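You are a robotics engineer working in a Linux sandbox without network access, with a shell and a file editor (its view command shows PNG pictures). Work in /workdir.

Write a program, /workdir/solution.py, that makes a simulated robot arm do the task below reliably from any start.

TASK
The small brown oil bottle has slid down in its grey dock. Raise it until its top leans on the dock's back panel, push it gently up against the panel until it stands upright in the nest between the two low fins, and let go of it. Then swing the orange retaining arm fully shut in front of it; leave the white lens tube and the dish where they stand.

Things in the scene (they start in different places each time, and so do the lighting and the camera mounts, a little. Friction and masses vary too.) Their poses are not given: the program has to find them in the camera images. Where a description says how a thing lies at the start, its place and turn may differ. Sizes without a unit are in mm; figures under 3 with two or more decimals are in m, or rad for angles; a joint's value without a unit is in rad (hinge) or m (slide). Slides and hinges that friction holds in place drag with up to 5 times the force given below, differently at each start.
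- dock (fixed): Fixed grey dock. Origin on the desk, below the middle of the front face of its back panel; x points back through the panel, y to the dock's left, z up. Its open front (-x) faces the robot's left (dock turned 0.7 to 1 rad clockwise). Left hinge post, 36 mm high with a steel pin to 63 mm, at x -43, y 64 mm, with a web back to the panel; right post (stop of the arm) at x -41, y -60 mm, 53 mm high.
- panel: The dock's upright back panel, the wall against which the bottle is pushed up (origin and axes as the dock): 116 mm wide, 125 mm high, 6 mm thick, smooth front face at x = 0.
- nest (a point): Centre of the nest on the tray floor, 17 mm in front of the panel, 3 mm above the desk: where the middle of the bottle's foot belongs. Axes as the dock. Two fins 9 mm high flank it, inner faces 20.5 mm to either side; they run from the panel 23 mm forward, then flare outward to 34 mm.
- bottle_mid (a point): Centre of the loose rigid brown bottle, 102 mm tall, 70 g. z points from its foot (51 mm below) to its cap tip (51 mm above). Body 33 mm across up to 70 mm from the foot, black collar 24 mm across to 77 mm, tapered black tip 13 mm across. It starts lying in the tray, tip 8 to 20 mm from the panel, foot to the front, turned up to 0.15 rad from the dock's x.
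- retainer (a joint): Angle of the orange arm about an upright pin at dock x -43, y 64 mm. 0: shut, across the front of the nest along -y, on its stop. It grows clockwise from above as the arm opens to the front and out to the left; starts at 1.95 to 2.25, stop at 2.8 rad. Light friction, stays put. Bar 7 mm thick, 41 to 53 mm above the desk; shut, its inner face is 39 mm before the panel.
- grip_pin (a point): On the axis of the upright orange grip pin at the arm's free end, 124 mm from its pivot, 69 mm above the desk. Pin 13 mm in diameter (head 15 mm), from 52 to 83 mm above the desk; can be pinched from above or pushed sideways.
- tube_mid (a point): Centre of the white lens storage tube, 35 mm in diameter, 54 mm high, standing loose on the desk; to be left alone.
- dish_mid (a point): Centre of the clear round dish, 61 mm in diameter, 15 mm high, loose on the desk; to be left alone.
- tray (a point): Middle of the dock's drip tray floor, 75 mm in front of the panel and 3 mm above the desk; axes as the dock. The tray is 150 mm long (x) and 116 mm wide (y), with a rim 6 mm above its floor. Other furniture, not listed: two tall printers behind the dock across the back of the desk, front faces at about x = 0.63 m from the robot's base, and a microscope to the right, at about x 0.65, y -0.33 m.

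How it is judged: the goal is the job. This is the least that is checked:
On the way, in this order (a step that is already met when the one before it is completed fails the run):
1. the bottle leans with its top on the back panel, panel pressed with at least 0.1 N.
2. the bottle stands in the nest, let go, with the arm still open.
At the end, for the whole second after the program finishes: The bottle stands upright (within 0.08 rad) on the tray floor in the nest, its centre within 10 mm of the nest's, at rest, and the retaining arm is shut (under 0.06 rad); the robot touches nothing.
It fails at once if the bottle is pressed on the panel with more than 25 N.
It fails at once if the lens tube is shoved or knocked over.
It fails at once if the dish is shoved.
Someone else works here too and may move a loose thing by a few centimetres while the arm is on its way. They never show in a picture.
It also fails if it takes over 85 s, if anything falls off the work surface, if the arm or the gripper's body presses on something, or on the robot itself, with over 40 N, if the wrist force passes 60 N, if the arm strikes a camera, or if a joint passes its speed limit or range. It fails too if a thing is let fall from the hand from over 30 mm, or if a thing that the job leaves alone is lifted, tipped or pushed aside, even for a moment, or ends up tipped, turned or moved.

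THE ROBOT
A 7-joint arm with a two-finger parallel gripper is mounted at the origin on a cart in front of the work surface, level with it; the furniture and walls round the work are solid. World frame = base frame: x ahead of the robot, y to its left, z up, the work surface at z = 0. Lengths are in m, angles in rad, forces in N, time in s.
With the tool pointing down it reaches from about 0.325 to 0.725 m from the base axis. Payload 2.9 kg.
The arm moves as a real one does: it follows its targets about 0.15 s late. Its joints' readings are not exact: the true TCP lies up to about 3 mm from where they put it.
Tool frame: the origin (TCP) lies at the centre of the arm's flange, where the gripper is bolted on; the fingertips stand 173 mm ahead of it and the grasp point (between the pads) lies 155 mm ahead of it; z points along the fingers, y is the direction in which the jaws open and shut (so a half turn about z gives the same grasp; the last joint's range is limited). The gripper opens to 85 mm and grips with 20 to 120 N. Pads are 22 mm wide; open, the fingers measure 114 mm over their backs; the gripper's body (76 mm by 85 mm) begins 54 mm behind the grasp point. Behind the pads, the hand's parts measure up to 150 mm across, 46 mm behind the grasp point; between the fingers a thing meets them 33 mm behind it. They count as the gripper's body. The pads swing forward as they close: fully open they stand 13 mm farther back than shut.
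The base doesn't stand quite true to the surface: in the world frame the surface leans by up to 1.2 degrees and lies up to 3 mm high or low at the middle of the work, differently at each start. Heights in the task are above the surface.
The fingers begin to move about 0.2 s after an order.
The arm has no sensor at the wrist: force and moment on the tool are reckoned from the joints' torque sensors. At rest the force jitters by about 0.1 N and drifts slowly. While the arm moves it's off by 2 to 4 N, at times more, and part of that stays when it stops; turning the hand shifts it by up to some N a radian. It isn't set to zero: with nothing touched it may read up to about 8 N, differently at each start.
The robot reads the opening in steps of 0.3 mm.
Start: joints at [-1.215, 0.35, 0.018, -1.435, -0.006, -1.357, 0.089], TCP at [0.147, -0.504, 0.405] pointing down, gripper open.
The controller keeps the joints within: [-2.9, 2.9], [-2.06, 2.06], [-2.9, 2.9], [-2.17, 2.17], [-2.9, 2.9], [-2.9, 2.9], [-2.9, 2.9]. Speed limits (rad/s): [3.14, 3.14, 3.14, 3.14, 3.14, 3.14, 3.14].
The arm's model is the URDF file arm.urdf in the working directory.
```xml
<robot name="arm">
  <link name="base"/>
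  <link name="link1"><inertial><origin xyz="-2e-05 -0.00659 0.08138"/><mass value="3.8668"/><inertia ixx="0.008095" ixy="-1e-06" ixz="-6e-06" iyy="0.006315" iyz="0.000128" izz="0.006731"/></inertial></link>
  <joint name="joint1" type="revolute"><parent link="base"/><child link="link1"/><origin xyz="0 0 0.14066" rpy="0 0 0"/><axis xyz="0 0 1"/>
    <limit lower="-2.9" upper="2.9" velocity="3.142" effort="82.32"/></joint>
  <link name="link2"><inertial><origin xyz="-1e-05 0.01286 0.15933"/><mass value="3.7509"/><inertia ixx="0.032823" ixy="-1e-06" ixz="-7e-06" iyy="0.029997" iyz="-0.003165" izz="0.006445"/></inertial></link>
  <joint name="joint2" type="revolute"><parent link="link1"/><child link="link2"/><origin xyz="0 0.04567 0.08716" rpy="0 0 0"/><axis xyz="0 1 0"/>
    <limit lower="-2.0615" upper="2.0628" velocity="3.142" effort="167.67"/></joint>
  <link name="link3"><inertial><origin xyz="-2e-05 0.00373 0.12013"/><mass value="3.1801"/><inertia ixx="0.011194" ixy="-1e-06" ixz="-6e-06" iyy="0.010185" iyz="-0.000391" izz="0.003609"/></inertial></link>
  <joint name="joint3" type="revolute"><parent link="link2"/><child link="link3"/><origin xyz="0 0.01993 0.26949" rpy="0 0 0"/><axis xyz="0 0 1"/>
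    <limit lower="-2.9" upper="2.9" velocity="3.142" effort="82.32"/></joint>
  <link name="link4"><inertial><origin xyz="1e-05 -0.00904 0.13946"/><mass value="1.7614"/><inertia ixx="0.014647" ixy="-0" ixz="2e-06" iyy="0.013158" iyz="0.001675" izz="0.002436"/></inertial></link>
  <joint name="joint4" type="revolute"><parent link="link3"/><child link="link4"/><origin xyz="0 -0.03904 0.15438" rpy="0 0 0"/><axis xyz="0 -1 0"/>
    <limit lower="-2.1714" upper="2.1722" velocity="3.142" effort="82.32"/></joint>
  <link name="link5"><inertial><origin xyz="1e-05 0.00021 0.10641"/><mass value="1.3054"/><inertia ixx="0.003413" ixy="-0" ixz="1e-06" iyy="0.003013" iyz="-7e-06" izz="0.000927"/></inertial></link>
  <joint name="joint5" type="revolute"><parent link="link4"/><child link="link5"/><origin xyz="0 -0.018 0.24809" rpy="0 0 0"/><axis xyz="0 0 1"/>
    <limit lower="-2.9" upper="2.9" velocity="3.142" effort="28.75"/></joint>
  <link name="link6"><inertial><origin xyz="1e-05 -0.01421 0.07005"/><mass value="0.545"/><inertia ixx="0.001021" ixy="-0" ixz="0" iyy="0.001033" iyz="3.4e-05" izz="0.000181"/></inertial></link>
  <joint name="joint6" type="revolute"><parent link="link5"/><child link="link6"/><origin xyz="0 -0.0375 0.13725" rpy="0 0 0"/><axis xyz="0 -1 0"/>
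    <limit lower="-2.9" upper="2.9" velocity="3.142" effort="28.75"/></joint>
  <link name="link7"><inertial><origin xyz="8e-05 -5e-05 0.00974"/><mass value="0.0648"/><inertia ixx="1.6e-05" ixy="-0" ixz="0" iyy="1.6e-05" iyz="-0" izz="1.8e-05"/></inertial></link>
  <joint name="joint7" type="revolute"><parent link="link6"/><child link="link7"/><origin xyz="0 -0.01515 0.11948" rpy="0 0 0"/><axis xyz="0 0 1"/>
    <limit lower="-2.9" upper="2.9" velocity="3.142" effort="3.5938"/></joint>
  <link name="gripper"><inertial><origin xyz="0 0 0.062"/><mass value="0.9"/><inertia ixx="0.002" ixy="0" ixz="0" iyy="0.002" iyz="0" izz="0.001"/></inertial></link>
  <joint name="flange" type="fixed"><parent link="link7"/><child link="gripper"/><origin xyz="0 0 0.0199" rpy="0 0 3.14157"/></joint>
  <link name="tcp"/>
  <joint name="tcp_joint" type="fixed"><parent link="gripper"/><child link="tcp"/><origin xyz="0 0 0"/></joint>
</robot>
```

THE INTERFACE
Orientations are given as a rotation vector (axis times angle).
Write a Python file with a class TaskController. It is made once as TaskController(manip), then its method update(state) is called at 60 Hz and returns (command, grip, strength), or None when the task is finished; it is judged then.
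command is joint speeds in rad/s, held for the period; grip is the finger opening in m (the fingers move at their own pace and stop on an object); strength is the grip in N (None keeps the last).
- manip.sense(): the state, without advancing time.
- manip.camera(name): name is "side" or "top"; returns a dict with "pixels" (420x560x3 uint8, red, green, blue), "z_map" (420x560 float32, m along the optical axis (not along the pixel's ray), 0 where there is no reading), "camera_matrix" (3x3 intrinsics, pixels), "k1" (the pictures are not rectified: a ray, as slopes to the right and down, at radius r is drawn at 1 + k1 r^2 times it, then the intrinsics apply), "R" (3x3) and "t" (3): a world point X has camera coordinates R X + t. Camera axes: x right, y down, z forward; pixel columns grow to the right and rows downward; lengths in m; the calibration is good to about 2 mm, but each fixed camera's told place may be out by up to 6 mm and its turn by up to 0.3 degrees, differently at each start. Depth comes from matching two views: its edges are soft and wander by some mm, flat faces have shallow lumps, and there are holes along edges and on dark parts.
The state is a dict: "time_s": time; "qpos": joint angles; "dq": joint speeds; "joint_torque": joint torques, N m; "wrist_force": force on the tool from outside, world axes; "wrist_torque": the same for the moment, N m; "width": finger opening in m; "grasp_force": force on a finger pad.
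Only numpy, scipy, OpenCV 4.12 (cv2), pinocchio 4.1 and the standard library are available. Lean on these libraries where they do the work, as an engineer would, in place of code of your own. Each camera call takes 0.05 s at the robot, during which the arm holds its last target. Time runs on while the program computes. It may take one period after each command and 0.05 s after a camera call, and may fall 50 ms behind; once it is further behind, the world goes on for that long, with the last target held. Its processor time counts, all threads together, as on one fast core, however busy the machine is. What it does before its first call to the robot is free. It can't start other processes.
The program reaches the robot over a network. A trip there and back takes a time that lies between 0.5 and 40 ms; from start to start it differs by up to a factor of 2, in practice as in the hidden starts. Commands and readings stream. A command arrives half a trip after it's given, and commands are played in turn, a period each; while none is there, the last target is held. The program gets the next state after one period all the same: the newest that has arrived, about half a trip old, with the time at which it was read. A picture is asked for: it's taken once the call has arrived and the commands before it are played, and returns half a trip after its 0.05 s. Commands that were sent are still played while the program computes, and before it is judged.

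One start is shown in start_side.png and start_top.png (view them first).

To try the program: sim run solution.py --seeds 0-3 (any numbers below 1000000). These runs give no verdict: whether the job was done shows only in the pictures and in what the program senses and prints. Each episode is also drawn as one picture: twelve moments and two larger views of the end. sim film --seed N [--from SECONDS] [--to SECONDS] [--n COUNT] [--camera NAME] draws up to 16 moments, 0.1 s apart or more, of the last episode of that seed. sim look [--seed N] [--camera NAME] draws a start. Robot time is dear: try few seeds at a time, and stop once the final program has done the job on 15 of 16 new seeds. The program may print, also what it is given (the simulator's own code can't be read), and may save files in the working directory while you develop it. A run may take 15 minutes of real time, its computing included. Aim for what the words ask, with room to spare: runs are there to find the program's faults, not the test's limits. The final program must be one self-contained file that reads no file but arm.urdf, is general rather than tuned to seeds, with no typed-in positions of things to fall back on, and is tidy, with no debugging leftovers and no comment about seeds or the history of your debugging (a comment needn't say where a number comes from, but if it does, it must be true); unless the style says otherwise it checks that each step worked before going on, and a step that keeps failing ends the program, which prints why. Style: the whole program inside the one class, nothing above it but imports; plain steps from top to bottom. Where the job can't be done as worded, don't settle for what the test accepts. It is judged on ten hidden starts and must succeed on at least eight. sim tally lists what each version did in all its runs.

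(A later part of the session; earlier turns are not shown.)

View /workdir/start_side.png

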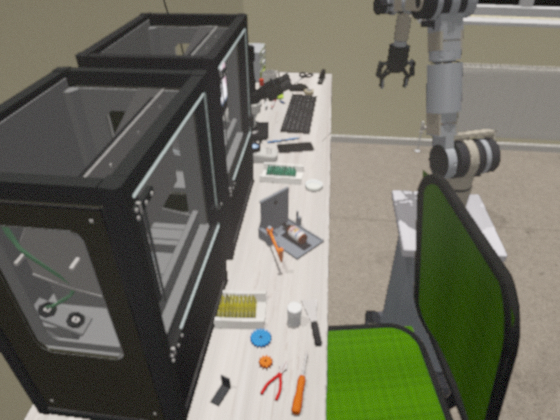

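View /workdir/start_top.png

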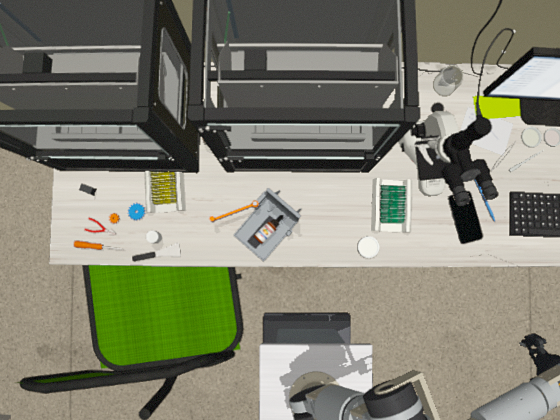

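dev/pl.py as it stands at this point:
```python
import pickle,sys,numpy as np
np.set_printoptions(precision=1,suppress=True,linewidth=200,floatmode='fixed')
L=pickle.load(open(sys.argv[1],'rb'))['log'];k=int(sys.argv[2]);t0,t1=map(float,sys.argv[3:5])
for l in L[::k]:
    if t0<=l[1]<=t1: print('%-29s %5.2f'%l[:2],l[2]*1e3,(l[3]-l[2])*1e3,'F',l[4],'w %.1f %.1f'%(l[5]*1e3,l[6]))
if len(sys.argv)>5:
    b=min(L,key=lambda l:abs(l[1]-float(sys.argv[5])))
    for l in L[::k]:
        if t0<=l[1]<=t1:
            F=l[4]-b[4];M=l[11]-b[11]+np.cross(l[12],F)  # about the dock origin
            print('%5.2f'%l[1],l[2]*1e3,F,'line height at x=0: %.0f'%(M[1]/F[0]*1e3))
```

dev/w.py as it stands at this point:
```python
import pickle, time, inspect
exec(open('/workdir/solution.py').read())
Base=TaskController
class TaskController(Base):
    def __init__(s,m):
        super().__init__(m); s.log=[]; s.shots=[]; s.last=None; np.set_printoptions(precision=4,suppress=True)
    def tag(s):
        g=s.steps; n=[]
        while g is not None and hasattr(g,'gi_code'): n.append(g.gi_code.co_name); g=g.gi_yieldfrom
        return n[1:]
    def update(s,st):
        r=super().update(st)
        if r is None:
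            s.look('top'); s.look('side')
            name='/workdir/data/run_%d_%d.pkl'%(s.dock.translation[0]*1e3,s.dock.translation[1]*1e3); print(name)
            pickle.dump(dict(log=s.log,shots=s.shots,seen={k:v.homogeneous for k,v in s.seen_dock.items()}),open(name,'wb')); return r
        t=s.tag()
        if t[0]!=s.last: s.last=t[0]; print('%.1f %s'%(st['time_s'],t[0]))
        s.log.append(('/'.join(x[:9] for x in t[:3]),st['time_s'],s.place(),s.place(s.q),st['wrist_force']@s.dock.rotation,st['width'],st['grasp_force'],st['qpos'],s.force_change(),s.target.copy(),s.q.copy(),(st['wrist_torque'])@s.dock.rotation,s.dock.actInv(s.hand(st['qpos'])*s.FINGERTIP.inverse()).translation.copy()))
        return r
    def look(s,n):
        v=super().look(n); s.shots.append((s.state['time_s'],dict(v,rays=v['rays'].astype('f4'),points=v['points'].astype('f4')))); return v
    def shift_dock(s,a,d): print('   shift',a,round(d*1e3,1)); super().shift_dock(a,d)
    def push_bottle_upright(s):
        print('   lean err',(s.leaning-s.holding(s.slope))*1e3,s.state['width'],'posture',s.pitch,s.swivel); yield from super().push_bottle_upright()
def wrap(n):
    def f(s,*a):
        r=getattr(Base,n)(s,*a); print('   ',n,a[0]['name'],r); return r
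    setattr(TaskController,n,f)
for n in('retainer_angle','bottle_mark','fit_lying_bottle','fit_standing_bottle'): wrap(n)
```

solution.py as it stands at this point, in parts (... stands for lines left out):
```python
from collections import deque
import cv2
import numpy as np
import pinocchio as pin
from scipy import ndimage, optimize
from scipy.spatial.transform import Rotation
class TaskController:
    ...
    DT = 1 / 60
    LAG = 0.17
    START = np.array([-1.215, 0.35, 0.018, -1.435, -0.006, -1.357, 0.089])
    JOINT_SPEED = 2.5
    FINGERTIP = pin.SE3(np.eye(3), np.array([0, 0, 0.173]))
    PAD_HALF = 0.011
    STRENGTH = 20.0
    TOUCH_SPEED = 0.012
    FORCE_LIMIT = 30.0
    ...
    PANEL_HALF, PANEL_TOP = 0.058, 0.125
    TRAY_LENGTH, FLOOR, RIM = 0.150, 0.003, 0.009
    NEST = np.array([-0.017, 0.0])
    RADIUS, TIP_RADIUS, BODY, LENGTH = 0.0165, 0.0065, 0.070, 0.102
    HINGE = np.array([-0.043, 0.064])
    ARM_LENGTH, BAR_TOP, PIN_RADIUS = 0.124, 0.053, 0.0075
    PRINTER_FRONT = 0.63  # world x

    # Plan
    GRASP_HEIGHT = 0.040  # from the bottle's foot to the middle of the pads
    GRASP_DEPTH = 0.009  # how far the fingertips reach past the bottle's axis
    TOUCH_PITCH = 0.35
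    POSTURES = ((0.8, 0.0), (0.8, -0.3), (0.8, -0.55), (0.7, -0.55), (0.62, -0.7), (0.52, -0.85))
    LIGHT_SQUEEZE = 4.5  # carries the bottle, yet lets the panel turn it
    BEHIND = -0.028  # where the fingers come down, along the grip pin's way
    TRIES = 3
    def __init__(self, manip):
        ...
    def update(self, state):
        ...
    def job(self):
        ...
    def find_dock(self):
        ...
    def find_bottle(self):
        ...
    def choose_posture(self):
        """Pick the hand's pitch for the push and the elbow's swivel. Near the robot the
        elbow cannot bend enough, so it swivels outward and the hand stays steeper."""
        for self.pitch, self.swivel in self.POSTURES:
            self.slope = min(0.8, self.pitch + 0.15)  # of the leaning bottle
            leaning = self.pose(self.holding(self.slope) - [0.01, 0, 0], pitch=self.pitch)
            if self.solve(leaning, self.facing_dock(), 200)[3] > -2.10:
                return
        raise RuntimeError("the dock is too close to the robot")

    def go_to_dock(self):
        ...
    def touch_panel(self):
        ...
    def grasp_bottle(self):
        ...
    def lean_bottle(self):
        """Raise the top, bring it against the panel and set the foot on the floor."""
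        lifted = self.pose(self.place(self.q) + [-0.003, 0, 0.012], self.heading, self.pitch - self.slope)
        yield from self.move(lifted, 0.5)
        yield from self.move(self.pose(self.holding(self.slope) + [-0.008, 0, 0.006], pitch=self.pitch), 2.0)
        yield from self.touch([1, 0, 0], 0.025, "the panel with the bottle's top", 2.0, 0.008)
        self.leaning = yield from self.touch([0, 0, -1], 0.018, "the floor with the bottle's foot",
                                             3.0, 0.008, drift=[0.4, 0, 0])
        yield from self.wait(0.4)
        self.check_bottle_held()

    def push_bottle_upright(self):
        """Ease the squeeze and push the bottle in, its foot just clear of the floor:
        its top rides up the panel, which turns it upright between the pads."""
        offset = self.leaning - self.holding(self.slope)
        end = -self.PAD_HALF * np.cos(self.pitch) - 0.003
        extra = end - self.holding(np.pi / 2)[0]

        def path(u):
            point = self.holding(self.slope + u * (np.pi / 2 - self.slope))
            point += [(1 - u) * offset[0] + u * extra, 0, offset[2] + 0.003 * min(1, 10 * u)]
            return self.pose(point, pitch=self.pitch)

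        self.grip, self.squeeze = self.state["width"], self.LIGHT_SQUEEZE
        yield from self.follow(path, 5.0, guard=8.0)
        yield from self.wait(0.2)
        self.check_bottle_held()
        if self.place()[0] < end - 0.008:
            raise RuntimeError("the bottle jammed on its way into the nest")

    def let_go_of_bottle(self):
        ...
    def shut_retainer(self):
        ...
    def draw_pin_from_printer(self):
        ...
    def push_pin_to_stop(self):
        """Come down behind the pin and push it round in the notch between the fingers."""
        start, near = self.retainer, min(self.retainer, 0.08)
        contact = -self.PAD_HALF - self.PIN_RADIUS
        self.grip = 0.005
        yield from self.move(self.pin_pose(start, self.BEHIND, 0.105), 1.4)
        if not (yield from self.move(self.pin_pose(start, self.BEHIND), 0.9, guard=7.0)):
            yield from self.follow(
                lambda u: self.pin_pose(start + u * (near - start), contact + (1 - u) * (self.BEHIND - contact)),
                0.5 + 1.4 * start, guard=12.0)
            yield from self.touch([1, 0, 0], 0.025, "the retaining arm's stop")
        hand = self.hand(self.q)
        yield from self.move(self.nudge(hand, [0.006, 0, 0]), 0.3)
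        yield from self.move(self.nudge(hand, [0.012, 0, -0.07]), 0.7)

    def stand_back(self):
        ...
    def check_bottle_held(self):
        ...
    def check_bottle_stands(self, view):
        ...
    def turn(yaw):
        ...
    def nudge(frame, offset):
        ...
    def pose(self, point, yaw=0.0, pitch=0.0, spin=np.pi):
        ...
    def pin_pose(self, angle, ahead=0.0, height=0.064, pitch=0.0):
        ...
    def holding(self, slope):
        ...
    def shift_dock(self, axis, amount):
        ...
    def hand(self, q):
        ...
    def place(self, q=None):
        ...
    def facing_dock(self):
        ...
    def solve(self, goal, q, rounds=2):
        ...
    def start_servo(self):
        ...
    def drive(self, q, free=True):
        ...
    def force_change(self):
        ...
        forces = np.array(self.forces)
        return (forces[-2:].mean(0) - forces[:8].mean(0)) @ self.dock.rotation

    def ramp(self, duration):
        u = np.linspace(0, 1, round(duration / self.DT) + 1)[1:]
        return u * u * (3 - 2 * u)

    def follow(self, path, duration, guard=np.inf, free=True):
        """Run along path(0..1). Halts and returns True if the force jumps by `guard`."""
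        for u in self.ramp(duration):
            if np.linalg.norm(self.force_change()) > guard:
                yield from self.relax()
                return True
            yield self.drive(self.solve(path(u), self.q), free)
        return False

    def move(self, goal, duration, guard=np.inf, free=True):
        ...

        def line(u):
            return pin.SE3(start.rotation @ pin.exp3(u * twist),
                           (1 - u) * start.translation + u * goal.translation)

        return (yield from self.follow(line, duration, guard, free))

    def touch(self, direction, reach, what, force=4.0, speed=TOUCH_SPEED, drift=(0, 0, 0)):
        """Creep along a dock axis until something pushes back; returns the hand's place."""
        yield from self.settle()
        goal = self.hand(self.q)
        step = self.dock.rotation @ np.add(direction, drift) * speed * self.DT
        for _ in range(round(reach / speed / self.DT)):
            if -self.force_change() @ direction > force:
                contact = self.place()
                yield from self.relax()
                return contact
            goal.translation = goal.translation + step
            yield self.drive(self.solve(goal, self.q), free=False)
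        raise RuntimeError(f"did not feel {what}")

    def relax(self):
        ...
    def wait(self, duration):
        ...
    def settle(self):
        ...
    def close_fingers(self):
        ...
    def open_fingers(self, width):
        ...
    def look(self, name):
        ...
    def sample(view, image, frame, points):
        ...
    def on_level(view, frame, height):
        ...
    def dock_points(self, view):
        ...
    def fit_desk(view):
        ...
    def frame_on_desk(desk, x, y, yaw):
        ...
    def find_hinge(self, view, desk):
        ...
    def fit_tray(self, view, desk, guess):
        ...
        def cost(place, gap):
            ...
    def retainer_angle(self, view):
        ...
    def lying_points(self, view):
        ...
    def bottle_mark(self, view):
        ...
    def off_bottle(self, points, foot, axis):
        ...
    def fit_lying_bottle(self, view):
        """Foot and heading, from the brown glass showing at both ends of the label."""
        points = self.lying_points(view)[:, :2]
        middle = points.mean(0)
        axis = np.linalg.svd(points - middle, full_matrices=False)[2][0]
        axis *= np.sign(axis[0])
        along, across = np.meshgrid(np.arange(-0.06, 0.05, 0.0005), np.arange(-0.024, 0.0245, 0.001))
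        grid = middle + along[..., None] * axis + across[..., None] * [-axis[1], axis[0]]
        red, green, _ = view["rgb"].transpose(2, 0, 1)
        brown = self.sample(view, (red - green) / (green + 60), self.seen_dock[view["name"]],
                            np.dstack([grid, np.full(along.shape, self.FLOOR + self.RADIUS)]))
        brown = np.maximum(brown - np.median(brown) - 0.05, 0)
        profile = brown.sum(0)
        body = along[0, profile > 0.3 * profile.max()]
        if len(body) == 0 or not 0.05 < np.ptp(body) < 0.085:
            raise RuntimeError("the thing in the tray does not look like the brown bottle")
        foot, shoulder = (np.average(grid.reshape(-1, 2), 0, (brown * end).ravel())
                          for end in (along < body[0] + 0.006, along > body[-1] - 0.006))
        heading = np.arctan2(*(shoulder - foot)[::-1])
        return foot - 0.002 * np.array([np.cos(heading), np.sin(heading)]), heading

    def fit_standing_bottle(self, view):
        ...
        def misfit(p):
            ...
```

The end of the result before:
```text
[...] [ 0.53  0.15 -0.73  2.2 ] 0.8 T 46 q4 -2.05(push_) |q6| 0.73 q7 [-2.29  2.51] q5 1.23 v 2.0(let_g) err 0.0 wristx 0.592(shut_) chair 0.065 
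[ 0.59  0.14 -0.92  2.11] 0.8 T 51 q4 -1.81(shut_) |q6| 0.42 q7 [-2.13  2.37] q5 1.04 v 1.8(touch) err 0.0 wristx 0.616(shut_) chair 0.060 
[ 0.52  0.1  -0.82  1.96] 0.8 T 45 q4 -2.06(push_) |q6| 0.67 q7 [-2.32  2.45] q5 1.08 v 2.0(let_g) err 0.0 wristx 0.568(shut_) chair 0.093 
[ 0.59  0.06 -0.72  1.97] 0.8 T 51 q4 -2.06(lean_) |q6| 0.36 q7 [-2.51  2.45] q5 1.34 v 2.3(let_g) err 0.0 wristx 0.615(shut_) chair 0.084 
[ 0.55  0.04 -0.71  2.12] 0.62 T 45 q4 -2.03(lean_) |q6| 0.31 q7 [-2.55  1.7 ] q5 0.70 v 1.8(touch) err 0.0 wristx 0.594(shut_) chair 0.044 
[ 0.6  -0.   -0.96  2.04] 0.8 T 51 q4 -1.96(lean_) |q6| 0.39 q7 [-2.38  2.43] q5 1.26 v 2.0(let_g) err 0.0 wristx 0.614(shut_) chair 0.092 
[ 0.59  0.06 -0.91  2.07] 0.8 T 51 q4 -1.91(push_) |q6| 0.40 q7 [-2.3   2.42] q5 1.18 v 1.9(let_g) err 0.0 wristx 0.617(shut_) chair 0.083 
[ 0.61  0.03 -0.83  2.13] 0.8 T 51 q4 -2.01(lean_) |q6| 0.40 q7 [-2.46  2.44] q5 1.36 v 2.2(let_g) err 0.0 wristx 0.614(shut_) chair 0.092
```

```bash
cd /workdir; sed -i 's/self.slope = min(0.8, self.pitch + 0.15)/self.slope = max(self.pitch, 0.7)/' solution.py; sim run dev/w.py --seeds 0-2
```

```text
seed 0: ran (29.72 s, 0.23 s of it while the program computed)
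  peaks (forces smoothed over 0.04 s; joint_speed as a share of its limit): {'wrist_N': 11.7, 'joint_speed': 0.56}
  printed:
        retainer_angle top 2.214380259022456
        fit_lying_bottle top (array([-0.113 ,  0.0046]), np.float64(0.07817980256602239))
        bottle_mark side [-0.0842  0.013 ]
    0.0 go_to_dock
    3.5 touch_panel
       shift 0 3.3
       shift 2 3.9
       shift 1 -4.3
    16.0 grasp_bottle
        bottle_mark side [-0.0842  0.0118]
    20.5 lean_bottle
       lean err [7.6918 2.2173 1.2959] 0.031129999999999998 posture 0.8 0.0
    27.2 push_bottle_upright
    Stopped at 28.0 s: the bottle jammed on its way into the nest.
    /workdir/data/run_520_133.pkl
seed 1: ran (31.15 s, 0.18 s of it while the program computed)
  peaks (forces smoothed over 0.04 s; joint_speed as a share of its limit): {'wrist_N': 13.08, 'joint_speed': 0.58}
  printed:
        retainer_angle top 2.0042265804534294
        fit_lying_bottle top (array([-0.1168, -0.0011]), np.float64(-0.016809414041419512))
        bottle_mark side [-0.0855  0.0028]
    0.0 go_to_dock
    3.5 touch_panel
       shift 0 6.5
       shift 2 1.9
       shift 1 -4.5
    16.7 grasp_bottle
        bottle_mark side [-0.0851  0.0015]
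    21.2 lean_bottle
       lean err [8.3347 1.0513 2.6544] 0.031129999999999998 posture 0.8 0.0
    28.1 push_bottle_upright
    Stopped at 29.4 s: the bottle jammed on its way into the nest.
    /workdir/data/run_602_97.pkl
seed 2: ran (29.18 s, 0.27 s of it while the program computed)
  peaks (forces smoothed over 0.04 s; joint_speed as a share of its limit): {'wrist_N': 13.1, 'joint_speed': 0.57}
  printed:
        retainer_angle top 2.2549320780221414
        fit_lying_bottle top (array([-0.116 ,  0.0044]), np.float64(-0.11489772233511389))
        bottle_mark side [-0.0873  0.0029]
    0.0 go_to_dock
    3.5 touch_panel
       shift 0 1.3
       shift 2 4.3
       shift 1 -8.8
    15.3 grasp_bottle
        bottle_mark side [-0.0874  0.0034]
    19.8 lean_bottle
       lean err [6.5668 1.2368 0.6541] 0.031129999999999998 posture 0.8 0.0
    26.0 push_bottle_upright
    Stopped at 27.4 s: the bottle jammed on its way into the nest.
    /workdir/data/run_600_1.pkl
seed 0 drawn, picture: /workdir/pics/film_20_0.png
seed 1 drawn, picture: /workdir/pics/film_20_1.png
seed 2 drawn, picture: /workdir/pics/film_20_2.png
3 run
```

```bash
cd /workdir; python3 dev/pl.py data/run_520_133.pkl 7 21.5 30;  python3 dev/pl.py data/run_600_1.pkl 7 23 30
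```

```text
lean_bott/move/follow         21.60 [-73.1   9.1  26.4] [ 2.7 -3.1  0.5] F [-3.6  2.6 -7.6] w 31.1 21.5
lean_bott/move/follow         21.72 [-71.8   8.6  27.6] [ 3.5 -3.2  0.9] F [-3.7  2.5 -8.3] w 31.1 21.5
lean_bott/move/follow         21.83 [-70.2   8.0  29.0] [ 4.1 -3.2  1.2] F [-3.9  3.1 -7.9] w 31.1 21.5
lean_bott/move/follow         21.95 [-69.0   8.2  30.9] [ 5.2 -4.1  1.0] F [-3.5  2.2 -8.3] w 31.1 21.5
lean_bott/move/follow         22.07 [-68.0   9.3  34.7] [ 6.6 -5.9 -1.0] F [-3.5  2.4 -8.2] w 31.1 21.6
lean_bott/move/follow         22.18 [-65.9   9.1  37.7] [ 6.8 -6.3 -2.2] F [-2.8  2.2 -9.3] w 31.1 21.6
lean_bott/move/follow         22.30 [-63.8   8.3  39.4] [ 6.8 -6.2 -2.2] F [-3.1  2.5 -9.5] w 31.1 21.6
lean_bott/move/follow         22.42 [-61.6   7.6  40.8] [ 6.7 -6.0 -2.1] F [-3.1  2.9 -9.7] w 31.1 21.6
lean_bott/move/follow         22.53 [-59.5   6.9  42.2] [ 6.4 -5.8 -2.1] F [-2.5  2.9 -9.9] w 31.1 21.6
lean_bott/move/follow         22.65 [-57.5   6.3  43.5] [ 6.0 -5.7 -2.2] F [ -1.8   2.4 -10.6] w 31.1 21.6
lean_bott/move/follow         22.77 [-55.8   5.8  44.6] [ 5.4 -5.5 -2.4] F [ -1.7   2.8 -10.8] w 31.1 21.6
lean_bott/move/follow         22.88 [-54.4   5.3  45.5] [ 4.7 -5.3 -2.8] F [ -2.3   3.4 -10.6] w 31.1 21.6
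lean_bott/move/follow         23.00 [-52.5   3.6  45.1] [ 3.1 -3.6 -2.2] F [ -0.9   2.5 -10.0] w 31.1 21.6
lean_bott/touch/settle        23.12 [-51.2   2.0  44.1] [ 1.8 -2.0 -1.2] F [ -0.5   2.2 -10.2] w 31.1 21.6
lean_bott/touch/settle        23.23 [-50.4   1.1  43.4] [ 1.0 -1.1 -0.5] F [ -1.0   2.2 -10.2] w 31.1 21.6
lean_bott/touch/settle        23.35 [-50.0   0.5  43.0] [ 0.6 -0.5 -0.1] F [ -1.0   2.4 -10.4] w 31.1 21.6
lean_bott/touch               23.47 [-49.7   0.2  42.8] [ 1.1 -0.2  0.1] F [ -1.1   2.2 -10.4] w 31.1 21.6
lean_bott/touch               23.58 [-49.3   0.1  42.9] [ 1.6 -0.1  0.0] F [ -1.0   2.4 -10.4] w 31.1 21.6
lean_bott/touch               23.70 [-49.0  -0.0  42.9] [ 2.2  0.0 -0.0] F [ -1.1   2.1 -10.2] w 31.1 21.6
lean_bott/touch               23.82 [-47.6  -0.3  43.0] [ 1.8  0.3 -0.1] F [ -0.9   2.1 -10.6] w 31.1 21.6
lean_bott/touch               23.93 [-46.1  -0.7  43.1] [ 1.2  0.7 -0.2] F [ -1.1   2.3 -10.9] w 31.1 21.6
lean_bott/touch               24.05 [-44.9  -0.7  42.8] [0.9 0.7 0.1] F [ -1.0   2.3 -11.5] w 31.1 21.6
lean_bott/touch               24.17 [-43.9  -0.6  42.6] [0.9 0.6 0.4] F [ -0.8   2.3 -11.2] w 31.1 21.6
lean_bott/touch               24.28 [-42.9  -0.6  42.3] [0.8 0.6 0.6] F [ -0.6   2.5 -11.1] w 31.1 21.6
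lean_bott/touch               24.40 [-42.0  -0.6  42.2] [0.8 0.6 0.8] F [ -0.3   2.2 -10.9] w 31.1 21.6
lean_bott/touch               24.52 [-41.0  -0.6  42.0] [0.8 0.6 0.9] F [ -0.7   2.0 -10.8] w 31.1 21.6
lean_bott/touch               24.63 [-40.1  -0.6  41.9] [0.9 0.6 1.1] F [ -1.0   2.2 -10.8] w 31.1 21.6
lean_bott/touch               24.75 [-39.2  -0.7  41.7] [0.9 0.7 1.2] F [ -1.4   1.8 -10.7] w 31.1 21.6
lean_bott/touch               24.87 [-38.3  -0.7  41.6] [0.9 0.7 1.3] F [ -1.3   1.9 -10.7] w 31.1 21.6
lean_bott/touch               24.98 [-37.5  -0.6  41.8] [1.1 0.6 1.2] F [ -2.2   1.7 -10.9] w 31.1 21.6
lean_bott/touch/relax         25.10 [-37.3  -0.3  42.0] [0.9 0.3 1.0] F [ -4.1   1.3 -11.5] w 31.1 21.8
lean_bott/touch/settle        25.22 [-37.3  -0.1  42.2] [0.3 0.1 0.8] F [ -4.8   1.4 -11.7] w 31.1 21.8
lean_bott/touch               25.33 [-37.3  -0.0  42.3] [0.3 0.0 0.5] F [ -4.9   1.6 -12.0] w 31.1 21.8
lean_bott/touch               25.45 [-37.3  -0.0  42.4] [ 0.7  0.0 -0.5] F [ -4.6   1.7 -11.7] w 31.1 21.8
lean_bott/touch               25.57 [-37.1   0.2  42.5] [ 0.9 -0.2 -1.5] F [ -5.7   1.2 -12.0] w 31.1 21.9
lean_bott/touch               25.68 [-37.0   0.5  42.5] [ 1.1 -0.5 -2.5] F [ -6.8   0.6 -11.7] w 31.1 22.0
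lean_bott/touch               25.80 [-36.8   0.6  42.3] [ 1.3 -0.6 -3.2] F [ -7.6   0.3 -10.7] w 31.1 22.1
lean_bott/touch               25.92 [-36.5   0.8  42.1] [ 1.5 -0.8 -4.0] F [ -7.6   0.1 -10.6] w 31.1 22.1
lean_bott/touch               26.03 [-36.3   1.2  41.9] [ 1.6 -1.2 -4.7] F [ -8.0   0.3 -10.0] w 31.1 22.1
lean_bott/touch               26.15 [-36.1   1.5  41.6] [ 1.7 -1.5 -5.4] F [-7.6  0.3 -9.8] w 31.1 22.1
lean_bott/touch               26.27 [-35.4   1.6  41.0] [ 1.5 -1.6 -5.7] F [-6.9  0.3 -9.6] w 31.1 22.1
lean_bott/touch               26.38 [-34.8   1.7  40.3] [ 1.2 -1.7 -5.9] F [-6.5  0.3 -9.5] w 31.1 22.2
lean_bott/touch               26.50 [-34.3   1.9  39.5] [ 1.1 -1.9 -6.0] F [-6.1  0.5 -8.9] w 31.1 22.1
lean_bott/touch               26.62 [-33.9   2.1  38.7] [ 1.1 -2.1 -6.1] F [-5.8  0.7 -9.1] w 31.1 22.2
lean_bott/touch/relax         26.73 [-33.7   2.2  38.2] [ 1.2 -2.2 -6.5] F [-8.2 -0.7 -5.2] w 31.1 22.6
lean_bott/wait                26.85 [-33.7   2.3  38.1] [ 0.7 -2.3 -5.3] F [-9.5 -1.7 -2.8] w 31.1 22.9
lean_bott/wait                26.97 [-33.7   2.3  38.1] [ 0.7 -2.3 -5.3] F [-9.3 -1.5 -2.9] w 31.1 22.9
lean_bott/wait                27.08 [-33.6   2.3  38.1] [ 0.7 -2.3 -5.3] F [-9.3 -1.6 -3.0] w 31.1 22.9
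lean_bott/wait                27.20 [-33.6   2.3  38.1] [ 0.7 -2.3 -5.3] F [-9.3 -1.6 -3.0] w 31.1 22.9
push_bott/push_bott/follow    27.32 [-33.7   2.4  38.1] [-0.0 -2.4  0.2] F [-9.2 -1.3 -3.4] w 31.1 22.9
push_bott/push_bott/follow    27.43 [-33.7   2.4  38.2] [ 0.1 -2.4  0.3] F [-7.7  0.1 -6.8] w 31.1 22.5
push_bott/push_bott/follow    27.55 [-33.8   2.3  38.2] [ 0.4 -2.3  0.6] F [-7.2  0.9 -7.7] w 31.1 22.4
push_bott/push_bott/follow    27.67 [-33.8   2.2  38.3] [ 0.6 -2.2  1.0] F [-6.7  1.7 -9.7] w 31.4 14.7
push_bott/push_bott/follow    27.78 [-33.8   2.0  38.3] [ 0.5 -2.0  0.5] F [ -5.8   1.3 -10.6] w 31.4 11.6
push_bott/push_bott/wait      27.90 [-33.4   1.2  38.5] [ 0.1 -1.2  0.4] F [ -5.1   1.2 -10.7] w 31.4 9.1
lean_bott/touch               23.07 [-47.9  -0.0  42.9] [2.0 0.0 0.0] F [ 0.8 -1.4 -5.3] w 31.1 21.0
lean_bott/touch               23.19 [-46.4  -0.6  43.0] [ 1.4  0.6 -0.1] F [ 0.7 -1.6 -5.2] w 31.1 21.0
lean_bott/touch               23.31 [-45.0  -1.2  43.1] [ 0.9  1.2 -0.1] F [ 0.2 -1.5 -5.1] w 31.1 21.0
lean_bott/touch               23.43 [-44.0  -1.3  42.8] [0.9 1.3 0.1] F [ 0.1 -1.7 -5.1] w 31.1 21.0
lean_bott/touch               23.54 [-43.1  -1.4  42.6] [0.9 1.4 0.3] F [ 0.2 -1.7 -4.9] w 31.1 21.0
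lean_bott/touch               23.66 [-42.2  -1.5  42.5] [1.0 1.5 0.5] F [ 0.0 -1.8 -5.1] w 31.1 21.0
lean_bott/touch               23.77 [-41.4  -1.6  42.3] [1.0 1.6 0.6] F [ 0.0 -1.9 -4.8] w 31.1 21.0
lean_bott/touch               23.89 [-40.5  -1.8  42.2] [1.1 1.8 0.7] F [ 0.1 -2.0 -4.5] w 31.1 21.0
lean_bott/touch               24.01 [-39.5  -0.9  42.6] [1.0 0.9 0.4] F [-0.2 -1.4 -4.7] w 31.1 21.0
lean_bott/touch               24.12 [-38.5  -0.6  42.7] [1.0 0.6 0.2] F [-0.0 -1.3 -4.4] w 31.1 21.0
lean_bott/touch               24.24 [-37.6  -0.4  42.8] [1.0 0.4 0.2] F [-0.6 -1.1 -4.5] w 31.1 21.0
lean_bott/touch/relax         24.36 [-37.3  -0.4  42.5] [1.1 0.4 0.4] F [-2.7 -1.9 -4.4] w 31.1 21.2
lean_bott/touch/settle        24.48 [-37.1  -0.3  42.4] [0.1 0.3 0.6] F [-3.7 -2.3 -4.4] w 31.1 21.3
lean_bott/touch/settle        24.59 [-37.1  -0.2  42.4] [0.1 0.2 0.5] F [-3.7 -2.0 -4.4] w 31.1 21.3
lean_bott/touch               24.71 [-37.1  -0.2  42.4] [ 0.5  0.2 -0.4] F [-3.7 -2.1 -4.5] w 31.1 21.3
lean_bott/touch               24.82 [-37.0   0.2  42.2] [ 0.7 -0.2 -1.2] F [-4.3 -2.5 -4.1] w 31.1 21.3
lean_bott/touch               24.94 [-36.6   0.4  41.7] [ 0.7 -0.4 -1.6] F [-4.3 -1.7 -3.4] w 31.1 21.3
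lean_bott/touch               25.06 [-36.2   0.7  41.0] [ 0.7 -0.7 -1.8] F [-4.4 -1.7 -3.3] w 31.1 21.3
lean_bott/touch               25.18 [-35.8   0.9  40.2] [ 0.7 -0.9 -1.9] F [-4.4 -1.4 -3.3] w 31.1 21.3
lean_bott/touch               25.29 [-35.5   1.0  39.3] [ 0.7 -1.0 -1.9] F [-4.5 -1.1 -3.8] w 31.1 21.3
lean_bott/touch               25.41 [-35.1   1.1  38.3] [ 0.7 -1.1 -2.0] F [-4.5 -1.2 -3.7] w 31.1 21.4
lean_bott/touch               25.52 [-34.9   1.2  37.7] [ 0.9 -1.2 -2.2] F [-6.2 -2.6 -0.1] w 31.1 21.7
lean_bott/wait                25.64 [-34.8   1.4  37.4] [ 0.4 -1.4 -1.1] F [-9.2 -4.6  4.4] w 31.1 22.3
lean_bott/wait                25.76 [-34.8   1.4  37.4] [ 0.4 -1.4 -1.0] F [-9.0 -4.5  4.0] w 31.1 22.3
lean_bott/wait                25.88 [-34.8   1.4  37.4] [ 0.4 -1.4 -1.0] F [-9.0 -4.6  4.1] w 31.1 22.3
lean_bott/wait                25.99 [-34.8   1.4  37.4] [ 0.4 -1.4 -1.0] F [-8.9 -4.5  4.0] w 31.1 22.3
push_bott/push_bott/follow    26.11 [-34.8   1.4  37.4] [-0.1 -1.4  0.2] F [-9.0 -4.6  4.0] w 31.1 22.3
push_bott/push_bott/follow    26.23 [-34.8   1.4  37.4] [ 0.0 -1.4  0.3] F [-8.9 -4.5  4.0] w 31.1 22.2
push_bott/push_bott/follow    26.34 [-34.8   1.4  37.4] [ 0.2 -1.4  0.6] F [-8.7 -4.4  3.6] w 31.1 22.2
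push_bott/push_bott/follow    26.46 [-34.8   1.4  37.4] [ 0.4 -1.4  1.1] F [-8.0 -4.2  2.4] w 31.1 19.7
push_bott/push_bott/follow    26.57 [-34.7   1.4  37.4] [ 0.7 -1.4  1.6] F [-7.2 -3.6  2.0] w 31.4 13.0
push_bott/push_bott/follow    26.69 [-34.7   1.4  37.4] [ 1.1 -1.4  2.2] F [-6.8 -3.6  1.7] w 31.4 10.4
push_bott/push_bott/follow    26.81 [-34.7   1.5  37.3] [ 1.4 -1.5  3.0] F [-7.8 -3.7  1.7] w 31.4 8.0
push_bott/push_bott/follow    26.93 [-34.6   1.4  37.3] [ 1.8 -1.4  3.8] F [-8.3 -3.1  1.5] w 31.7 5.6
push_bott/push_bott/follow    27.04 [-33.9   1.3  37.7] [ 1.8 -1.3  4.1] F [-3.6 -1.5 -2.9] w 31.7 3.4
push_bott/push_bott/follow    27.16 [-32.3  -0.1  38.5] [0.4 0.1 3.4] F [-0.0 -1.5 -5.4] w 31.7 2.4
push_bott/push_bott/wait      27.27 [-31.2  -0.7  40.0] [-1.2  0.7  1.6] F [ 0.3 -1.9 -5.5] w 31.7 2.3
push_bott/push_bott/wait      27.39 [-31.3  -0.5  41.1] [-1.1  0.5  0.5] F [ 0.0 -1.9 -5.8] w 31.7 2.3
```

```bash
cd /workdir; python3 - <<'E'
s=open('solution.py').read()
def rep(a,b,n=1):
    global s
    assert s.count(a)>=1,a
    s=s.replace(a,b)
def between(a,b,new):
    global s
    i=s.index(a);j=s.index(b,i);s=s[:i]+new+s[j:]
rep("GRASP_HEIGHT = 0.040","GRASP_HEIGHT = 0.039")
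rep("foot - 0.002 *","foot - 0.003 *")
rep("""2.0, 0.008)
        self.leaning""","""2.0, 0.008)
        self.grip, self.squeeze = self.state["width"], self.LIGHT_SQUEEZE
        yield from self.wait(0.8)
        self.leaning""")
rep("""        self.grip, self.squeeze = self.state["width"], self.LIGHT_SQUEEZE
        yield from self.follow(path, 5.0, guard=8.0)""","""        rest = self.state["wrist_force"]
        yield from self.follow(
            path, 5.0, lambda: (rest - self.state["wrist_force"]) @ self.dock.rotation[:, 0] > 12.0)""")
rep("Ease the squeeze and push the bottle in","Push the bottle in")
rep("bring it against the panel and set the foot on the floor","bring it against the panel, ease the squeeze, set the foot down")
between("    def follow(","    def touch(",'''    def follow(self, path, duration, halt=None, free=True):
        """Run along path(0..1). Stops early and returns True if `halt()` says so."""
        for u in self.ramp(duration):
            if halt and halt():
                yield from self.relax()
                return True
            yield self.drive(self.solve(path(u), self.q), free)
        return False

    def move(self, goal, duration, guard=np.inf, free=True):
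        """Go straight to goal. Stops early and returns True if opposed by `guard` newtons."""
        start = self.hand(self.q)
        twist = pin.log3(start.rotation.T @ goal.rotation)
        way = goal.translation - start.translation
        direction = way @ self.dock.rotation / max(np.linalg.norm(way), 1e-6)

        def line(u):
            return pin.SE3(start.rotation @ pin.exp3(u * twist), start.translation + u * way)

        return (yield from self.follow(
            line, duration, lambda: -self.force_change() @ direction > guard, free))

''')
rep("0.5 + 1.4 * start, guard=12.0)","0.5 + 1.4 * start, lambda: np.linalg.norm(self.force_change()) > 12.0)")
open('solution.py','w').write(s)
E
sim run dev/w.py --seeds 0,2
```

```text
seed 0: stopped at 54.08 s: the program stopped with an error, or used up its computing time (54.08 s, 0.17 s of it while the program computed)
  peaks (forces smoothed over 0.04 s; joint_speed as a share of its limit): {'wrist_N': 11.12, 'joint_speed': 0.56}
  printed:
    Traceback (most recent call last):
      File "/workdir/dev/w.py", line 16, in update
        pickle.dump(dict(log=s.log,shots=s.shots,seen={k:v.homogeneous for k,v in s.seen_dock.items()}),open(name,'wb')); return r
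        ~~~~~~~~~~~^^^^^^^^^^^^^^^^^^^^^^^^^^^^^^^^^^^^^^^^^^^^^^^^^^^^^^^^^^^^^^^^^^^^^^^^^^^^^^^^^^^^^^^^^^^^^^^^^^^^^
    OSError: [Errno 27] File too large
        retainer_angle top 2.214380259022456
        fit_lying_bottle top (array([-0.114 ,  0.0045]), np.float64(0.07817980256602239))
        bottle_mark side [-0.0842  0.013 ]
    0.0 go_to_dock
    3.5 touch_panel
       shift 0 3.3
       shift 2 3.9
       shift 1 -4.3
    16.0 grasp_bottle
        bottle_mark side [-0.0845  0.0118]
    20.5 lean_bottle
       lean err [6.3848 0.036  0.5272] 0.031696 posture 0.8 0.0
    27.4 push_bottle_upright
    32.6 let_go_of_bottle
        fit_standing_bottle side (array([-0.0159, -0.0017]), np.float64(0.08247168296416142))
        retainer_angle side 2.203670046068207
    36.8 shut_retainer
        retainer_angle top -0.0008728438886709997
        fit_standing_bottle side (array([-0.0167, -0.0007]), np.float64(0.10180874825792723))
    Done: the bottle stands in the nest and the arm is shut.
    /workdir/data/run_520_133.pkl
seed 2: stopped at 54.00 s: the program stopped with an error, or used up its computing time (54.0 s, 0.16 s of it while the program computed)
  peaks (forces smoothed over 0.04 s; joint_speed as a share of its limit): {'wrist_N': 13.1, 'joint_speed': 0.61}
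  printed:
    Traceback (most recent call last):
      File "/workdir/dev/w.py", line 16, in update
        pickle.dump(dict(log=s.log,shots=s.shots,seen={k:v.homogeneous for k,v in s.seen_dock.items()}),open(name,'wb')); return r
        ~~~~~~~~~~~^^^^^^^^^^^^^^^^^^^^^^^^^^^^^^^^^^^^^^^^^^^^^^^^^^^^^^^^^^^^^^^^^^^^^^^^^^^^^^^^^^^^^^^^^^^^^^^^^^^^^
    OSError: [Errno 27] File too large
        retainer_angle top 2.2549320780221414
        fit_lying_bottle top (array([-0.117 ,  0.0046]), np.float64(-0.11489772233511389))
        bottle_mark side [-0.0873  0.0029]
    0.0 go_to_dock
    3.5 touch_panel
       shift 0 1.3
       shift 2 4.3
       shift 1 -8.8
    15.3 grasp_bottle
        bottle_mark side [-0.0874  0.0034]
    19.8 lean_bottle
       lean err [6.7427 0.1871 0.2609] 0.031696 posture 0.8 0.0
    26.8 push_bottle_upright
    32.0 let_go_of_bottle
        fit_standing_bottle side (array([-0.0178, -0.0002]), np.float64(0.0785840431659182))
        retainer_angle side 2.2714728836691576
    36.2 shut_retainer
        retainer_angle top 0.012581244442523384
        fit_standing_bottle side (array([-0.0175,  0.0012]), np.float64(0.1216944064573278))
    Done: the bottle stands in the nest and the arm is shut.
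    /workdir/data/run_600_1.pkl
seed 0 drawn, picture: /workdir/pics/film_22_0.png
seed 2 drawn, picture: /workdir/pics/film_22_2.png
2 run
```

View /workdir/pics/film_22_2.png

```bash
cd /workdir; rm data/run_*; python3 - <<'E'
s=open('dev/w.py').read()
s=s.replace("dict(v,rays=v['rays'].astype('f4'),points=v['points'].astype('f4'))","dict(v,rays=None,pixels=None,z_map=None,rgb=v['rgb'].astype('u1'),points=v['points'][130:310,190:370].astype('f4'))")
s=s.replace("s.look('top'); s.look('side')\n","s.summary()\n")
s=s.replace("    def look(s,n):","""    def summary(s):
        L=s.log
        try:
            i=max(k for k,l in enumerate(L) if l[0].startswith('lean_bott/move'))+25; b=L[i][4]
            P=[l for l in L[i:] if l[0][:4] in('lean','push')]; F=np.array([l[4]-b for l in P]); U=[l for l in P if l[0][:4]=='push']
            print('   panel force max %.1f, median in push %.1f, floor %.1f; squeeze min %.1f; y range'%(-F[:,0].min(),-np.median([l[4][0]-b[0] for l in U]),F[:,2].max(),min(l[6] for l in P)),np.array([min(l[2][1] for l in U),max(l[2][1] for l in U)])*1e3,'end',U[-1][2]*1e3)
            S=[l for l in L if l[0].endswith('push_pin_/touch')]; print('   stop at',S[-1][2]*1e3)
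        except Exception as e: print('   no summary')
    def look(s,n):""")
open('dev/w.py','w').write(s)
E
sim run dev/w.py --seeds 4,7,9,11
```

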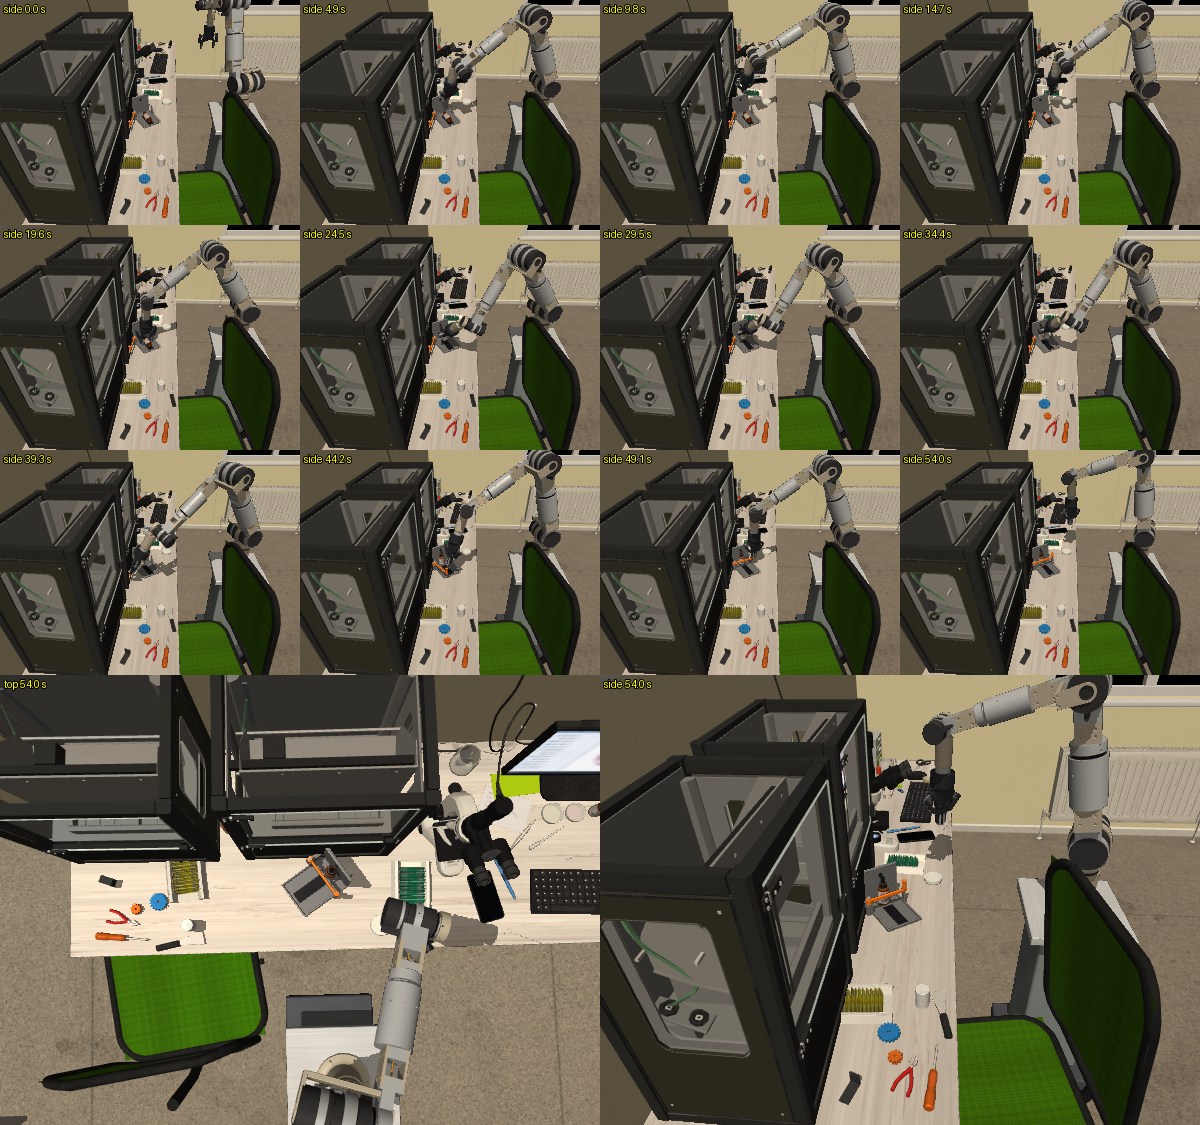

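```text
seed 4: ran (55.6 s, 0.23 s of it while the program computed)
  peaks (forces smoothed over 0.04 s; joint_speed as a share of its limit): {'wrist_N': 12.51, 'joint_speed': 0.59}
  printed:
        retainer_angle top 2.2495179263088594
        fit_lying_bottle top (array([-0.1154, -0.0003]), np.float64(-0.11301800445044005))
        bottle_mark side [-0.0883 -0.0014]
    0.0 go_to_dock
    3.5 touch_panel
       shift 0 2.0
       shift 2 6.1
       shift 1 -1.6
    16.1 grasp_bottle
        bottle_mark side [-0.0878 -0.0021]
    20.7 lean_bottle
       lean err [7.8341 0.6084 1.7492] 0.031696 posture 0.8 0.0
    27.9 push_bottle_upright
    33.1 let_go_of_bottle
        fit_standing_bottle side (array([-0.0167,  0.0002]), np.float64(0.10981933901602338))
        retainer_angle side 2.2333873512335125
    37.3 shut_retainer
        retainer_angle top 0.0019422801584712086
        fit_standing_bottle side (array([-0.0183, -0.0003]), np.float64(0.06928300417194598))
    Done: the bottle stands in the nest and the arm is shut.
       panel force max 8.3, median in push 4.3, floor 7.6; squeeze min 2.7; y range [-1.6138  0.8888] end [-11.2199   0.2778  40.1042]
       stop at [-61.0269 -58.1273  63.7089]
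    /workdir/data/run_550_11.pkl
seed 7: ran (54.78 s, 0.17 s of it while the program computed)
  peaks (forces smoothed over 0.04 s; joint_speed as a share of its limit): {'wrist_N': 11.87, 'joint_speed': 0.57}
  printed:
        retainer_angle top 2.2484864693853064
        fit_lying_bottle top (array([-0.1196,  0.004 ]), np.float64(0.10376492689764366))
        bottle_mark side [-0.0905  0.0132]
    0.0 go_to_dock
    3.5 touch_panel
       shift 0 1.7
       shift 2 0.4
       shift 1 -4.4
    15.7 grasp_bottle
        bottle_mark side [-0.0904  0.0121]
    20.2 lean_bottle
       lean err [6.6983 0.2291 0.9498] 0.031696 posture 0.8 0.0
    27.1 push_bottle_upright
    32.3 let_go_of_bottle
        fit_standing_bottle side (array([-0.0154, -0.0034]), np.float64(0.08381421037522002))
        retainer_angle side 2.2507531859317944
    36.5 shut_retainer
        retainer_angle top 0.0015122397439873683
        fit_standing_bottle side (array([-0.0165, -0.0035]), np.float64(0.15729423546854923))
    Done: the bottle stands in the nest and the arm is shut.
       panel force max 7.0, median in push 4.0, floor 7.5; squeeze min 2.8; y range [-1.061   0.8002] end [-11.0082   0.368   39.3893]
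       stop at [-61.1636 -58.2013  64.8836]
    /workdir/data/run_550_139.pkl
seed 9: ran (54.2 s, 0.16 s of it while the program computed)
  peaks (forces smoothed over 0.04 s; joint_speed as a share of its limit): {'wrist_N': 11.62, 'joint_speed': 0.57}
  printed:
        retainer_angle top 2.069907133315187
        fit_lying_bottle top (array([-0.1136,  0.0057]), np.float64(0.12128343724466617))
        bottle_mark side [-0.081   0.0161]
    0.0 go_to_dock
    3.4 touch_panel
       shift 0 0.8
       shift 2 6.5
       shift 1 -8.5
    15.2 grasp_bottle
        bottle_mark side [-0.0789  0.0156]
    19.7 lean_bottle
       lean err [8.0728 0.2989 1.8121] 0.031696 posture 0.8 0.0
    26.8 push_bottle_upright
    32.0 let_go_of_bottle
        fit_standing_bottle side (array([-0.0156, -0.0001]), np.float64(0.11434053856346031))
        retainer_angle side 2.0452371464218264
    36.2 shut_retainer
        retainer_angle top -0.01205081431315141
        fit_standing_bottle side (array([-0.0163, -0.0007]), np.float64(0.14902358530067644))
    Done: the bottle stands in the nest and the arm is shut.
       panel force max 7.6, median in push 2.4, floor 8.3; squeeze min 3.1; y range [-1.5326  0.649 ] end [-11.2167   0.1006  40.1273]
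       stop at [-61.0878 -58.3354  63.6157]
    /workdir/data/run_568_144.pkl
seed 11: ran (56.65 s, 0.23 s of it while the program computed)
  peaks (forces smoothed over 0.04 s; joint_speed as a share of its limit): {'wrist_N': 12.08, 'joint_speed': 0.58}
  printed:
        retainer_angle top 2.191512283758217
        fit_lying_bottle top (array([-0.122 ,  0.0088]), np.float64(-0.1102704556568613))
        bottle_mark side [-0.0923  0.0064]
    0.0 go_to_dock
    3.5 touch_panel
       shift 0 0.1
       shift 2 0.9
       shift 1 -1.8
    16.4 grasp_bottle
        bottle_mark side [-0.092   0.0067]
    20.9 lean_bottle
       lean err [9.9625 0.2233 1.3624] 0.031696 posture 0.8 0.0
    28.8 push_bottle_upright
    34.0 let_go_of_bottle
        fit_standing_bottle side (array([-0.0176, -0.0036]), np.float64(0.17611800033226122))
        retainer_angle side 2.1562241306457124
    38.1 shut_retainer
        retainer_angle top 0.0006024958920392571
        fit_standing_bottle side (array([-0.0174, -0.0016]), np.float64(0.12531045784414463))
    Done: the bottle stands in the nest and the arm is shut.
       panel force max 5.6, median in push 2.4, floor 10.7; squeeze min 3.2; y range [-1.9756  1.2811] end [-10.8744   0.1365  39.903 ]
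       stop at [-60.9332 -57.6842  63.7632]
    /workdir/data/run_523_41.pkl
seed 4 drawn, picture: /workdir/pics/film_26_4.png
seed 7 drawn, picture: /workdir/pics/film_26_7.png
seed 9 drawn, picture: /workdir/pics/film_26_9.png
seed 11 drawn, picture: /workdir/pics/film_26_11.png
4 run
```

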